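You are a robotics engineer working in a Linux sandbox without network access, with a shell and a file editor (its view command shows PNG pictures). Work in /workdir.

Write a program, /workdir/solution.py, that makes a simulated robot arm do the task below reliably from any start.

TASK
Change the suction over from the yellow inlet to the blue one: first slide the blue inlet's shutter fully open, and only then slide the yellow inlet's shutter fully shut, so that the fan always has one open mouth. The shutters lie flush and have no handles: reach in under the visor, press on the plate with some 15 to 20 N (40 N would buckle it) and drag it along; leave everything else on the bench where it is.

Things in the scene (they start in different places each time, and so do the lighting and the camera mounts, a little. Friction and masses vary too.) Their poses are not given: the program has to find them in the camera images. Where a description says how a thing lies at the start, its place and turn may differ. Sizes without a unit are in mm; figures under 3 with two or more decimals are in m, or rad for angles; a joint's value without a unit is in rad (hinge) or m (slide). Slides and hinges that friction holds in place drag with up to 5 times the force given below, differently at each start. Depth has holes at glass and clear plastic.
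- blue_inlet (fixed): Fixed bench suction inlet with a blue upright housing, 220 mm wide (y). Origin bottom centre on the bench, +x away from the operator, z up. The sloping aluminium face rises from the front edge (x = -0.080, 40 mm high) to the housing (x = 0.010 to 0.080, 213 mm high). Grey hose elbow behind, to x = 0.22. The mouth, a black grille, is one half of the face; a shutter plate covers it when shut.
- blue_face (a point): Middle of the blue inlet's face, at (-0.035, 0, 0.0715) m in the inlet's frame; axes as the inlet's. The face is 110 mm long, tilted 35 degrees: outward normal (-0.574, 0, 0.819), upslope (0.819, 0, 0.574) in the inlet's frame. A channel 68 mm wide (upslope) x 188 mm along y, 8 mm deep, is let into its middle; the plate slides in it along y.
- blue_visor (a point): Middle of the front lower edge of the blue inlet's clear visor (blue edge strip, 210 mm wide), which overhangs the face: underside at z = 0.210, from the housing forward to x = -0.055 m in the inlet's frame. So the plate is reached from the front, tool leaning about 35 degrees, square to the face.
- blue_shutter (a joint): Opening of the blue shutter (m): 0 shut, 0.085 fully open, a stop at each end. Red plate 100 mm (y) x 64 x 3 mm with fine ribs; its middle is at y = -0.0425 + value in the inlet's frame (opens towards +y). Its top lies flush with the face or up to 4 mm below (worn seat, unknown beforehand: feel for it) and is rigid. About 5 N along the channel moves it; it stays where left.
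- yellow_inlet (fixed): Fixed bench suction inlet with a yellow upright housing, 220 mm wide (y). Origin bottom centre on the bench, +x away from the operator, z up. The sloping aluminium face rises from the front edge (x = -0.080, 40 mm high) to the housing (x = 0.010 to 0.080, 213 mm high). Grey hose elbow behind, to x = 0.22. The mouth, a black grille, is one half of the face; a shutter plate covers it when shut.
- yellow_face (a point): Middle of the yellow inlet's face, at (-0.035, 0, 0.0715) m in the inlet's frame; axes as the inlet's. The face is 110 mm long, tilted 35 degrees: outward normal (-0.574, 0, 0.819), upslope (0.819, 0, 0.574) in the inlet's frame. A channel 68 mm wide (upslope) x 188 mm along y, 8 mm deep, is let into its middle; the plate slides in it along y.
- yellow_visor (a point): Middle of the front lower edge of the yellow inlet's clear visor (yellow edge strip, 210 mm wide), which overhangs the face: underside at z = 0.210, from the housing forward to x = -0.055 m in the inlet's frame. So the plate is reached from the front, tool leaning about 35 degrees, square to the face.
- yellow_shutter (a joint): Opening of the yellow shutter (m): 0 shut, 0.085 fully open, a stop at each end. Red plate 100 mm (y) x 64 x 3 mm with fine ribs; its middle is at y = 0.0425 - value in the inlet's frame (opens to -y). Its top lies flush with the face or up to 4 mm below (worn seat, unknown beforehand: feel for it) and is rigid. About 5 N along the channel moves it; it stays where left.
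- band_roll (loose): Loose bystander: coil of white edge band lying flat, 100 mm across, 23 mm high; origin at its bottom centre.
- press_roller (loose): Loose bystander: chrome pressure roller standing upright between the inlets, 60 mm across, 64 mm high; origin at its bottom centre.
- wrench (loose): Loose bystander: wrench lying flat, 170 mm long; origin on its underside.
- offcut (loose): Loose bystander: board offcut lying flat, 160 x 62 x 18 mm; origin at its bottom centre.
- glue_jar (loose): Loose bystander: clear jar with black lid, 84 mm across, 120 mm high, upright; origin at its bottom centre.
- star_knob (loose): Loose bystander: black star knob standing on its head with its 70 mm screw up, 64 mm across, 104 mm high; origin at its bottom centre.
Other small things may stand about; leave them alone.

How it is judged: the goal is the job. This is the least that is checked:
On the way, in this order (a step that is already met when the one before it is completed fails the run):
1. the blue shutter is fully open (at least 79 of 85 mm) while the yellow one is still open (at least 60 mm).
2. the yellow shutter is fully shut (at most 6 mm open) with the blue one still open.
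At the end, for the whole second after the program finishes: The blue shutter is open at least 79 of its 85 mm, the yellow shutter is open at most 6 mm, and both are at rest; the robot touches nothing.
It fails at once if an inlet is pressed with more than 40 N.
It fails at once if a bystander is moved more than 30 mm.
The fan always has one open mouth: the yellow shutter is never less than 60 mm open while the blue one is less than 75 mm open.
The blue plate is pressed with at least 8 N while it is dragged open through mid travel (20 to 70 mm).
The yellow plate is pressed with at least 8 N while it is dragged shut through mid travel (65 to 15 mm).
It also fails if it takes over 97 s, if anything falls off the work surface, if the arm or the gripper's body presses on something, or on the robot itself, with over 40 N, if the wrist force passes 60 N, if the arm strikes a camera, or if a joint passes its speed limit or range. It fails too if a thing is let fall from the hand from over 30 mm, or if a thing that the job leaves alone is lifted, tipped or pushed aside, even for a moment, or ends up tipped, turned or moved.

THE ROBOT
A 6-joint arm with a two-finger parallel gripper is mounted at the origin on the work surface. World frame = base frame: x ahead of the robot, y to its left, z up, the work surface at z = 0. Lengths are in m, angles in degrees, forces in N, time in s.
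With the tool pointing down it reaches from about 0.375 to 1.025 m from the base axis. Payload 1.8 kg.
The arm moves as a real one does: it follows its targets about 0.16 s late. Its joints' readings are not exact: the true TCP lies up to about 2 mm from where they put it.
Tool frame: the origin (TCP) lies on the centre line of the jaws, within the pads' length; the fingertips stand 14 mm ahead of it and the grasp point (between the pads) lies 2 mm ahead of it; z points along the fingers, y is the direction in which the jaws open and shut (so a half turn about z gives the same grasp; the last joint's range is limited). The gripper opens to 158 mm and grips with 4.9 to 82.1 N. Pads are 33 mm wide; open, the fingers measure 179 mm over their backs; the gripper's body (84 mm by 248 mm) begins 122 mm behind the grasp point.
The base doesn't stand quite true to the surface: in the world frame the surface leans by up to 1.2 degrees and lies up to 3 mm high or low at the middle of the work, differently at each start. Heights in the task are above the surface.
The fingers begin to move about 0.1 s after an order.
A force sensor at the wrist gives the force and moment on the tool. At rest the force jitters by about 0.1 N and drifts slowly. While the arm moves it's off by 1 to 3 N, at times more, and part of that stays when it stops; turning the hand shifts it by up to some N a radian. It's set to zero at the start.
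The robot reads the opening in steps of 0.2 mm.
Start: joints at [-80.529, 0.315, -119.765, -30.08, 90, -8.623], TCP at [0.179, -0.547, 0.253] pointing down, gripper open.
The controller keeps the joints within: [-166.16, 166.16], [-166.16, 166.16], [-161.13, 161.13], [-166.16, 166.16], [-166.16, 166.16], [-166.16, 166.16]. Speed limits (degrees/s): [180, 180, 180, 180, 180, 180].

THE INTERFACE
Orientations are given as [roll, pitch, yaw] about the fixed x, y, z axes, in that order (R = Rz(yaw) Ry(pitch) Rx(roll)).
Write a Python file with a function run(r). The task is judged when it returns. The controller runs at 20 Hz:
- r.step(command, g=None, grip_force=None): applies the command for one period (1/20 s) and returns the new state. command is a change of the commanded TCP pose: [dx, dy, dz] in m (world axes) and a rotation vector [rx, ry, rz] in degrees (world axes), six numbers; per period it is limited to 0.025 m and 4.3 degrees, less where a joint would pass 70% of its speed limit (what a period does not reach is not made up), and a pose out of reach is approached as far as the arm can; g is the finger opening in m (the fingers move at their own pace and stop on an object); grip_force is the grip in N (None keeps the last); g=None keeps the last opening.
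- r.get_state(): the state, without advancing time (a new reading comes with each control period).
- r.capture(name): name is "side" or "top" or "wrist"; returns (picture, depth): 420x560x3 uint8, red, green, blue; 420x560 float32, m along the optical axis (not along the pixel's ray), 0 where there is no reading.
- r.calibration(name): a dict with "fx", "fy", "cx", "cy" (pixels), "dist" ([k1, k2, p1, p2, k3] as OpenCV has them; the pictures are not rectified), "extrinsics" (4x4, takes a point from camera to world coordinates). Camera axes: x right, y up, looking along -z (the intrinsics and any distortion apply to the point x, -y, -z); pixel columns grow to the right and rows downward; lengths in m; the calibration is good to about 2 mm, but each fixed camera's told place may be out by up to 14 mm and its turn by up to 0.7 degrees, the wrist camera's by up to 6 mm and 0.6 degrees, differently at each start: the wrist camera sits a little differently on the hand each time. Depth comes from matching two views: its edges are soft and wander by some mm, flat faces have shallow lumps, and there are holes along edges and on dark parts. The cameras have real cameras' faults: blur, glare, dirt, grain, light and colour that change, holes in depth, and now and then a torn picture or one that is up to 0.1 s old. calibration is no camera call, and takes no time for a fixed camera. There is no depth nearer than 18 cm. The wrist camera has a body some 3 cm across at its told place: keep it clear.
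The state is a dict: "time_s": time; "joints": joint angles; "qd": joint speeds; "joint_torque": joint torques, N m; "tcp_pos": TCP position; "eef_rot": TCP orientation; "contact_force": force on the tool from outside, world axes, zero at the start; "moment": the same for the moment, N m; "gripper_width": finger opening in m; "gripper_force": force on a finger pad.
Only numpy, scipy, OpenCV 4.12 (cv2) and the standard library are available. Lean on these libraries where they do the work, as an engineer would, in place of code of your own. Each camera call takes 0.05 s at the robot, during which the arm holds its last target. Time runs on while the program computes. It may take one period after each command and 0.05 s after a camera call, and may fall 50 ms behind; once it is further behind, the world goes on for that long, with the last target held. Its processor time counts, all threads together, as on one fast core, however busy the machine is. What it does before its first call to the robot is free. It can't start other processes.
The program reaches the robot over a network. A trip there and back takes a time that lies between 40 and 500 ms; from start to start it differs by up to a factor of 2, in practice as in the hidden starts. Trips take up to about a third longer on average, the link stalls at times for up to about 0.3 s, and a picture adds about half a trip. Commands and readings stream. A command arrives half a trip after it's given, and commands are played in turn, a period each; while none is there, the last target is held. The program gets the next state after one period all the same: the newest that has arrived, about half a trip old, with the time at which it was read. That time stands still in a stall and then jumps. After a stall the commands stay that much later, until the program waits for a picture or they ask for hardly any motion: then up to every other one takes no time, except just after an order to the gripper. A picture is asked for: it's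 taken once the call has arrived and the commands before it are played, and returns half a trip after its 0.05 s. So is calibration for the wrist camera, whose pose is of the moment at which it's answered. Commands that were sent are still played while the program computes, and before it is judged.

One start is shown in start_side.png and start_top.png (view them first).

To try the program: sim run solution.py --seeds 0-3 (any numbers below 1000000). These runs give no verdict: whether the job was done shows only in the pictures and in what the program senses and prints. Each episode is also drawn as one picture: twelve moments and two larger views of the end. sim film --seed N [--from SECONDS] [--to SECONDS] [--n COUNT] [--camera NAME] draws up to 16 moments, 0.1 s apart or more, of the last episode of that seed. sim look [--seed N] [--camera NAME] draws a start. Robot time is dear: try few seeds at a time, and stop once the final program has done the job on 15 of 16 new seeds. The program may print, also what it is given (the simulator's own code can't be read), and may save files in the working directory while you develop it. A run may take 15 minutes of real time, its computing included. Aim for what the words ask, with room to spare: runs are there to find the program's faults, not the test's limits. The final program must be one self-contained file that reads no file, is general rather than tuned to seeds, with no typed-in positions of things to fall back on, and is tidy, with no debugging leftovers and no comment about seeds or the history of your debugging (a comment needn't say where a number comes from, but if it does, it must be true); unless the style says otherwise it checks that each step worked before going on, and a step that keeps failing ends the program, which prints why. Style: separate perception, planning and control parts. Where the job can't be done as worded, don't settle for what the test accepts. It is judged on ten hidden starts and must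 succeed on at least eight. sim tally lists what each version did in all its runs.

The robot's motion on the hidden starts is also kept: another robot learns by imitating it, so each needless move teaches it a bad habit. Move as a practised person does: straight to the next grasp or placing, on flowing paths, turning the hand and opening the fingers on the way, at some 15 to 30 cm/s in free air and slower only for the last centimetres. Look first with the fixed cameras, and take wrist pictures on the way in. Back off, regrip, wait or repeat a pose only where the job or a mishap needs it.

View /workdir/start_side.png

View /workdir/start_top.png

```bash
cd /workdir; ls -la; sim --help; sim run --help; sim look --help; sim film --help; python3 -V; nproc
```

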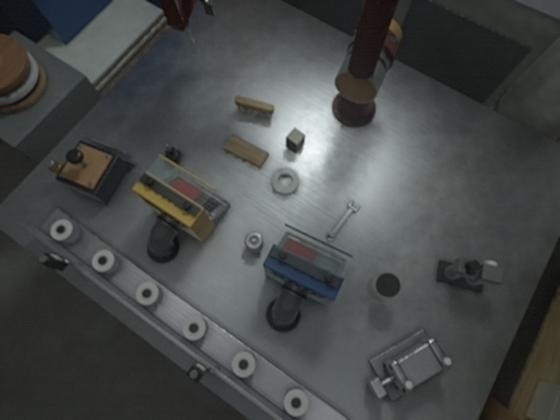

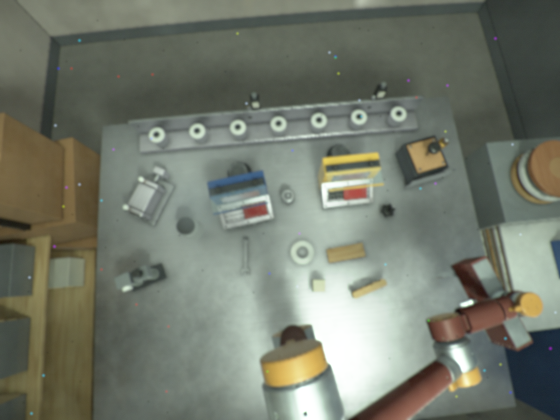

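```text
total 528
drwxr-xr-x  3 agent agent   4096 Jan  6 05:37 .
drwxr-xr-x 23 root  root    4096 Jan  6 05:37 ..
drwxr-xr-x  2 agent agent   4096 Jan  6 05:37 pics
-rw-r--r--  1 agent agent 269854 Jan  1  1970 start_side.png
-rw-r--r--  1 agent agent 255893 Jan  1  1970 start_top.png
usage: sim [-h] {run,look,film,tally} ...

positional arguments:
  {run,look,film,tally}

options:
  -h, --help            show this help message and exit
usage: sim run [-h] [--seeds SEEDS] [--film] program

positional arguments:
  program

options:
  -h, --help     show this help message and exit
  --seeds SEEDS
  --film
usage: sim look [-h] [--seed SEED] [--camera CAMERA]

options:
  -h, --help       show this help message and exit
  --seed SEED
  --camera CAMERA
usage: sim film [-h] [--seed SEED] [--from START] [--to STOP] [--n N]
                [--camera CAMERA]

options:
  -h, --help       show this help message and exit
  --seed SEED
  --from START
  --to STOP
  --n N
  --camera CAMERA
Python 3.13.15
4
```

```bash
cd /workdir; mkdir -p data; cat > grab.py <<'E'
import numpy as np, pickle, os, time
def run(r):
    d={}
    s=r.get_state(); print(s)
    for n in ("top","side","wrist"):
        d[n]=(*r.capture(n), r.calibration(n)); print(n, r.get_state()["time_s"])
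    d['top2']=(*r.capture('top'), r.calibration('top'))
    for n in ("top","side","wrist"): print(n,d[n][2])
    d['s']=r.get_state()
    k=len(os.listdir('/workdir/data'))
    pickle.dump(d,open('/workdir/data/g%d_%d.pkl'%(k,int(d['top'][0].sum())%100000),'wb'))
E
sim run grab.py --seeds 0-5; ls data pics
```

```text
seed 0: ran (1.89 s)
  peaks (forces smoothed over 0.04 s; joint_speed as a share of its limit): {'wrist_N': 2.54, 'joint_speed': 0.01}
  printed:
    {'time_s': 0.0, 'joints': array([ -80.52145807,    0.57375088, -120.29166412,  -29.74207438,
             90.00468945,   -8.62352967]), 'qd': array([-0.21935673,  0.92329785, -1.76574988,  1.28056902, -0.38771565,
            0.00847869]), 'joint_torque': array([-1.48573240e-01, -2.42077601e+01,  2.40750024e+01, -5.31778860e+00,
           -2.44255931e-03,  3.51674217e-03]), 'tcp_pos': array([ 0.17760092, -0.53997644,  0.24363403]), 'eef_rot': array([-179.82690725,    1.10993639,  -71.89629774]), 'contact_force': array([0., 0., 0.]), 'moment': array([-8.65814297e-05, -1.21822838e-03,  7.36919014e-04]), 'gripper_force': 0.0, 'gripper_width': 0.157878}
    top 0.1083
    side 0.2417
    wrist 0.4333
    top {'fx': 293.25, 'fy': 293.25, 'cx': 289.5, 'cy': 216.25, 'dist': array([-0.0305,  0.    ,  0.    ,  0.    ,  0.    ]), 'extrinsics': array([[-0.03141256,  0.97868613, -0.20294508,  0.3127102 ],
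           [-0.9994104 , -0.03357081, -0.00720021, -0.01804908],
           [-0.01385978,  0.20259925,  0.97916365,  1.26415258],
           [ 0.        ,  0.        ,  0.        ,  1.        ]])}
    side {'fx': 370.055, 'fy': 370.055, 'cx': 279.5, 'cy': 209.5, 'dist': array([-0.05,  0.06,  0.  ,  0.  ,  0.  ]), 'extrinsics': array([[-0.58516797, -0.76498421,  0.26903086,  0.84136862],
           [ 0.81053986, -0.56182355,  0.16546733,  0.18159118],
           [ 0.02456797,  0.31488642,  0.94881134,  1.21532273],
           [ 0.        ,  0.        ,  0.        ,  1.        ]])}
    wrist {'fx': 342.46625, 'fy': 341.97625, 'cx': 279.59625, 'cy': 205.88625000000002, 'dist': array([-5.494e-02,  6.203e-02,  2.200e-04, -4.000e-05, -2.105e-02]), 'extrinsics': array([[-0.95064857,  0.3033929 ,  0.0649618 ,  0.21309458],
           [-0.3102593 , -0.92783277, -0.20703991, -0.60349236],
           [-0.00254076, -0.2169772 ,  0.97617337,  0.45531651],
           [ 0.        ,  0.        ,  0.        ,  1.        ]])}
seed 1: ran (2.2 s)
  peaks (forces smoothed over 0.04 s; joint_speed as a share of its limit): {'wrist_N': 0.23, 'joint_speed': 0.0}
  printed:
    {'time_s': 0.0, 'joints': array([ -80.53459896,    0.60177707, -119.7798419 ,  -29.70201034,
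             89.99414492,   -8.62312015]), 'qd': array([-0.23602504,  0.0310566 ,  0.04034447,  0.04709519, -0.24180509,
            0.06785182]), 'joint_torque': array([ 4.13224495e-01, -2.47972285e+01,  3.07657051e+01, -5.45968557e+00,
            4.45317216e-02,  8.49915286e-03]), 'tcp_pos': array([ 0.17813472, -0.5442877 ,  0.24821849]), 'eef_rot': array([-179.90388755,    0.67280383,  -71.91087977]), 'contact_force': array([0., 0., 0.]), 'moment': array([0.01411996, 0.00941276, 0.00532056]), 'gripper_force': 0.0, 'gripper_width': 0.157878}
    top 0.1583
    side 0.35
    wrist 0.65
    top {'fx': 293.25, 'fy': 293.25, 'cx': 289.5, 'cy': 216.25, 'dist': array([-0.0305,  0.    ,  0.    ,  0.    ,  0.    ]), 'extrinsics': array([[-0.04023548,  0.97985532, -0.19561355,  0.30604714],
           [-0.99910669, -0.04198506, -0.00480411,  0.01101731],
           [-0.01292018,  0.19524552,  0.98066929,  1.28008369],
           [ 0.        ,  0.        ,  0.        ,  1.        ]])}
    side {'fx': 370.055, 'fy': 370.055, 'cx': 279.5, 'cy': 209.5, 'dist': array([-0.05,  0.06,  0.  ,  0.  ,  0.  ]), 'extrinsics': array([[-0.54259888, -0.7917356 ,  0.28060861,  0.86100325],
           [ 0.8399905 , -0.51204526,  0.17951495,  0.20994847],
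           [ 0.00155593,  0.33311318,  0.94288557,  1.22046114],
           [ 0.        ,  0.        ,  0.        ,  1.        ]])}
    wrist {'fx': 342.46625, 'fy': 341.97625, 'cx': 279.59625, 'cy': 205.88625000000002, 'dist': array([-5.494e-02,  6.203e-02,  2.200e-04, -4.000e-05, -2.105e-02]), 'extrinsics': array([[-9.50717415e-01,  3.03498445e-01,  6.34435966e-02,
             2.13436220e-01],
           [-3.10057812e-01, -9.30110384e-01, -1.96872617e-01,
            -6.06559520e-01],
           [-7.40985104e-04, -2.06841408e-01,  9.78374204e-01,
             4.61872718e-01],
           [ 0.00000000e+00,  0.00000000e+00,  0.00000000e+00,
             1.00000000e+00]])}
seed 2: ran (1.95 s)
  peaks (forces smoothed over 0.04 s; joint_speed as a share of its limit): {'wrist_N': 0.28, 'joint_speed': 0.0}
  printed:
    {'time_s': 0.0, 'joints': array([ -80.51811865,    0.5966416 , -119.7796912 ,  -29.69990814,
             90.00864303,   -8.62295768]), 'qd': array([-0.20555457, -0.02759878,  0.16667438,  0.08115124, -0.25559626,
           -0.06945379]), 'joint_torque': array([-2.79187496e-01, -2.43753617e+01,  3.09426589e+01, -5.48630378e+00,
           -1.04820054e-02, -6.34331924e-03]), 'tcp_pos': array([ 0.17836324, -0.54421993,  0.2482635 ]), 'eef_rot': array([-179.89003271,    0.66748242,  -71.89457143]), 'contact_force': array([0., 0., 0.]), 'moment': array([-0.00021676,  0.00205132,  0.00154689]), 'gripper_force': 0.0, 'gripper_width': 0.157878}
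    top 0.1167
    side 0.2583
    wrist 0.475
    top {'fx': 293.25, 'fy': 293.25, 'cx': 289.5, 'cy': 216.25, 'dist': array([-0.0305,  0.    ,  0.    ,  0.    ,  0.    ]), 'extrinsics': array([[-0.10708895,  0.97095163, -0.21397405,  0.29877828],
           [-0.99415127, -0.10759349,  0.00932142,  0.00484747],
           [-0.01397157,  0.21372079,  0.97679487,  1.28924494],
           [ 0.        ,  0.        ,  0.        ,  1.        ]])}
    side {'fx': 370.055, 'fy': 370.055, 'cx': 279.5, 'cy': 209.5, 'dist': array([-0.05,  0.06,  0.  ,  0.  ,  0.  ]), 'extrinsics': array([[-0.63555531, -0.73713065,  0.22958191,  0.83482967],
           [ 0.77199203, -0.61056358,  0.1767496 ,  0.20010918],
           [ 0.00988681,  0.28956955,  0.95710591,  1.25256912],
           [ 0.        ,  0.        ,  0.        ,  1.        ]])}
    wrist {'fx': 342.46625, 'fy': 341.97625, 'cx': 279.59625, 'cy': 205.88625000000002, 'dist': array([-5.494e-02,  6.203e-02,  2.200e-04, -4.000e-05, -2.105e-02]), 'extrinsics': array([[-9.50628281e-01,  3.03819860e-01,  6.32405216e-02,
             2.13632920e-01],
           [-3.10330283e-01, -9.30023480e-01, -1.96853858e-01,
            -6.06470046e-01],
           [-9.92941690e-04, -2.06760294e-01,  9.78391126e-01,
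             4.61917256e-01],
           [ 0.00000000e+00,  0.00000000e+00,  0.00000000e+00,
             1.00000000e+00]])}
seed 3: ran (2.23 s)
  peaks (forces smoothed over 0.04 s; joint_speed as a share of its limit): {'wrist_N': 2.52, 'joint_speed': 0.01}
  printed:
    {'time_s': 0.0, 'joints': array([ -80.51253549,    0.57659518, -120.2889288 ,  -29.74460855,
             90.01685394,   -8.62314606]), 'qd': array([-0.29559103,  0.9873825 , -1.69349507,  1.40717848, -0.31579749,
           -0.04788016]), 'joint_torque': array([-5.26708959e-01, -2.44967131e+01,  2.39387888e+01, -5.30502250e+00,
           -3.70152119e-02, -1.45488731e-03]), 'tcp_pos': array([ 0.1777517 , -0.53997262,  0.24364134]), 'eef_rot': array([-179.81525157,    1.10571591,  -71.88777157]), 'contact_force': array([0., 0., 0.]), 'moment': array([-0.01111586,  0.00174105,  0.0084739 ]), 'gripper_force': 0.0, 'gripper_width': 0.157878}
    top 0.1583
    side 0.3583
    wrist 0.6667
    top {'fx': 293.25, 'fy': 293.25, 'cx': 289.5, 'cy': 216.25, 'dist': array([-0.0305,  0.    ,  0.    ,  0.    ,  0.    ]), 'extrinsics': array([[ 2.34464803e-02,  9.80159166e-01, -1.96820405e-01,
             2.89880944e-01],
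           [-9.99701014e-01,  2.16206248e-02, -1.14206483e-02,
            -9.60025726e-04],
           [-6.93867297e-03,  1.97029333e-01,  9.80373040e-01,
             1.28279738e+00],
           [ 0.00000000e+00,  0.00000000e+00,  0.00000000e+00,
             1.00000000e+00]])}
    side {'fx': 370.055, 'fy': 370.055, 'cx': 279.5, 'cy': 209.5, 'dist': array([-0.05,  0.06,  0.  ,  0.  ,  0.  ]), 'extrinsics': array([[-0.61810849, -0.74900914,  0.23859421,  0.79614274],
           [ 0.78595461, -0.58315498,  0.20544007,  0.21962357],
           [-0.01473909,  0.31450847,  0.94914023,  1.21955031],
           [ 0.        ,  0.        ,  0.        ,  1.        ]])}
    wrist {'fx': 342.46625, 'fy': 341.97625, 'cx': 279.59625, 'cy': 205.88625000000002, 'dist': array([-5.494e-02,  6.203e-02,  2.200e-04, -4.000e-05, -2.105e-02]), 'extrinsics': array([[-0.9506241 ,  0.30349575,  0.06483948,  0.21316267],
           [-0.31033359, -0.92784428, -0.20687691, -0.6035222 ],
           [-0.00262532, -0.21678405,  0.97621605,  0.45539728],
           [ 0.        ,  0.        ,  0.        ,  1.        ]])}
seed 4: ran (2.16 s)
  peaks (forces smoothed over 0.04 s; joint_speed as a share of its limit): {'wrist_N': 2.54, 'joint_speed': 0.01}
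  printed:
    {'time_s': 0.0, 'joints': array([ -80.53292438,    0.57946512, -120.28839993,  -29.74584235,
             89.995273  ,   -8.62319824]), 'qd': array([-0.3040317 ,  0.96876772, -1.71803975,  1.27192229, -0.38736322,
            0.05347793]), 'joint_torque': array([ 3.36140648e-01, -2.46882673e+01,  2.39198489e+01, -5.29534813e+00,
            1.86965704e-02, -4.46377743e-03]), 'tcp_pos': array([ 0.17745264, -0.54006183,  0.24362251]), 'eef_rot': array([-179.83642128,    1.11004623,  -71.90809522]), 'contact_force': array([0., 0., 0.]), 'moment': array([ 0.00197187, -0.00368805,  0.01725825]), 'gripper_force': 0.0, 'gripper_width': 0.157878}
    top 0.1417
    side 0.3333
    wrist 0.6167
    top {'fx': 293.25, 'fy': 293.25, 'cx': 289.5, 'cy': 216.25, 'dist': array([-0.0305,  0.    ,  0.    ,  0.    ,  0.    ]), 'extrinsics': array([[ 8.27991119e-02,  9.76157592e-01, -2.00650601e-01,
             3.02602436e-01],
           [-9.96554214e-01,  8.20923659e-02, -1.18550244e-02,
            -1.34518845e-04],
           [ 4.89951047e-03,  2.00940787e-01,  9.79591137e-01,
             1.28197952e+00],
           [ 0.00000000e+00,  0.00000000e+00,  0.00000000e+00,
             1.00000000e+00]])}
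    side {'fx': 370.055, 'fy': 370.055, 'cx': 279.5, 'cy': 209.5, 'dist': array([-0.05,  0.06,  0.  ,  0.  ,  0.  ]), 'extrinsics': array([[-0.51786194, -0.79913201,  0.3052983 ,  0.87058347],
           [ 0.85536787, -0.48906219,  0.17077467,  0.18308753],
           [ 0.01283835,  0.34958006,  0.93681853,  1.23933012],
           [ 0.        ,  0.        ,  0.        ,  1.        ]])}
    wrist {'fx': 342.46625, 'fy': 341.97625, 'cx': 279.59625, 'cy': 205.88625000000002, 'dist': array([-5.494e-02,  6.203e-02,  2.200e-04, -4.000e-05, -2.105e-02]), 'extrinsics': array([[-0.95070852,  0.30319914,  0.06498923,  0.21297573],
           [-0.31007753, -0.92802028, -0.20647102, -0.60364087],
           [-0.00229051, -0.21644546,  0.97629202,  0.45558542],
           [ 0.        ,  0.        ,  0.        ,  1.        ]])}
seed 5: ran (2.22 s)
  peaks (forces smoothed over 0.04 s; joint_speed as a share of its limit): {'wrist_N': 0.76, 'joint_speed': 0.0}
  printed:
    {'time_s': 0.0, 'joints': array([ -80.52120989,    0.32027494, -120.3101758 ,  -29.71813318,
             90.00582495,   -8.6233394 ]), 'qd': array([-0.23376343,  0.51652297, -0.48986635,  0.27040603, -0.24093024,
           -0.00386306]), 'joint_torque': array([-2.42716086e-01, -3.79981495e+01,  2.37410803e+01, -5.34623784e+00,
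           -1.38623810e-02,  4.13169577e-03]), 'tcp_pos': array([ 0.17760472, -0.53994935,  0.24585784]), 'eef_rot': array([-179.85743846,    0.90112993,  -71.89679576]), 'contact_force': array([0., 0., 0.]), 'moment': array([-0.01660918, -0.00584163, -0.001417  ]), 'gripper_force': 0.0, 'gripper_width': 0.157878}
    top 0.15
    side 0.3583
    wrist 0.6583
    top {'fx': 293.25, 'fy': 293.25, 'cx': 289.5, 'cy': 216.25, 'dist': array([-0.0305,  0.    ,  0.    ,  0.    ,  0.    ]), 'extrinsics': array([[-0.11378741,  0.97300556, -0.20077999,  0.29944541],
           [-0.99330862, -0.11543674,  0.0035134 , -0.00290611],
           [-0.01975883,  0.19983628,  0.97963006,  1.2654789 ],
           [ 0.        ,  0.        ,  0.        ,  1.        ]])}
    side {'fx': 370.055, 'fy': 370.055, 'cx': 279.5, 'cy': 209.5, 'dist': array([-0.05,  0.06,  0.  ,  0.  ,  0.  ]), 'extrinsics': array([[-0.57216875, -0.77955562,  0.25478609,  0.81982606],
           [ 0.82007472, -0.54761222,  0.16612739,  0.18325117],
           [ 0.01001844,  0.30399653,  0.95262046,  1.23826256],
           [ 0.        ,  0.        ,  0.        ,  1.        ]])}
    wrist {'fx': 342.46625, 'fy': 341.97625, 'cx': 279.59625, 'cy': 205.88625000000002, 'dist': array([-5.494e-02,  6.203e-02,  2.200e-04, -4.000e-05, -2.105e-02]), 'extrinsics': array([[-0.95065121,  0.30356355,  0.06412053,  0.21298951],
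           [-0.31025731, -0.92902667, -0.20161806, -0.60292055],
           [-0.00163422, -0.21156232,  0.97736314,  0.45877645],
           [ 0.        ,  0.        ,  0.        ,  1.        ]])}
6 run
data:
g0_17140.pkl
g1_71905.pkl
g2_26867.pkl
g3_33907.pkl
g4_26017.pkl
g5_29700.pkl

pics:
```

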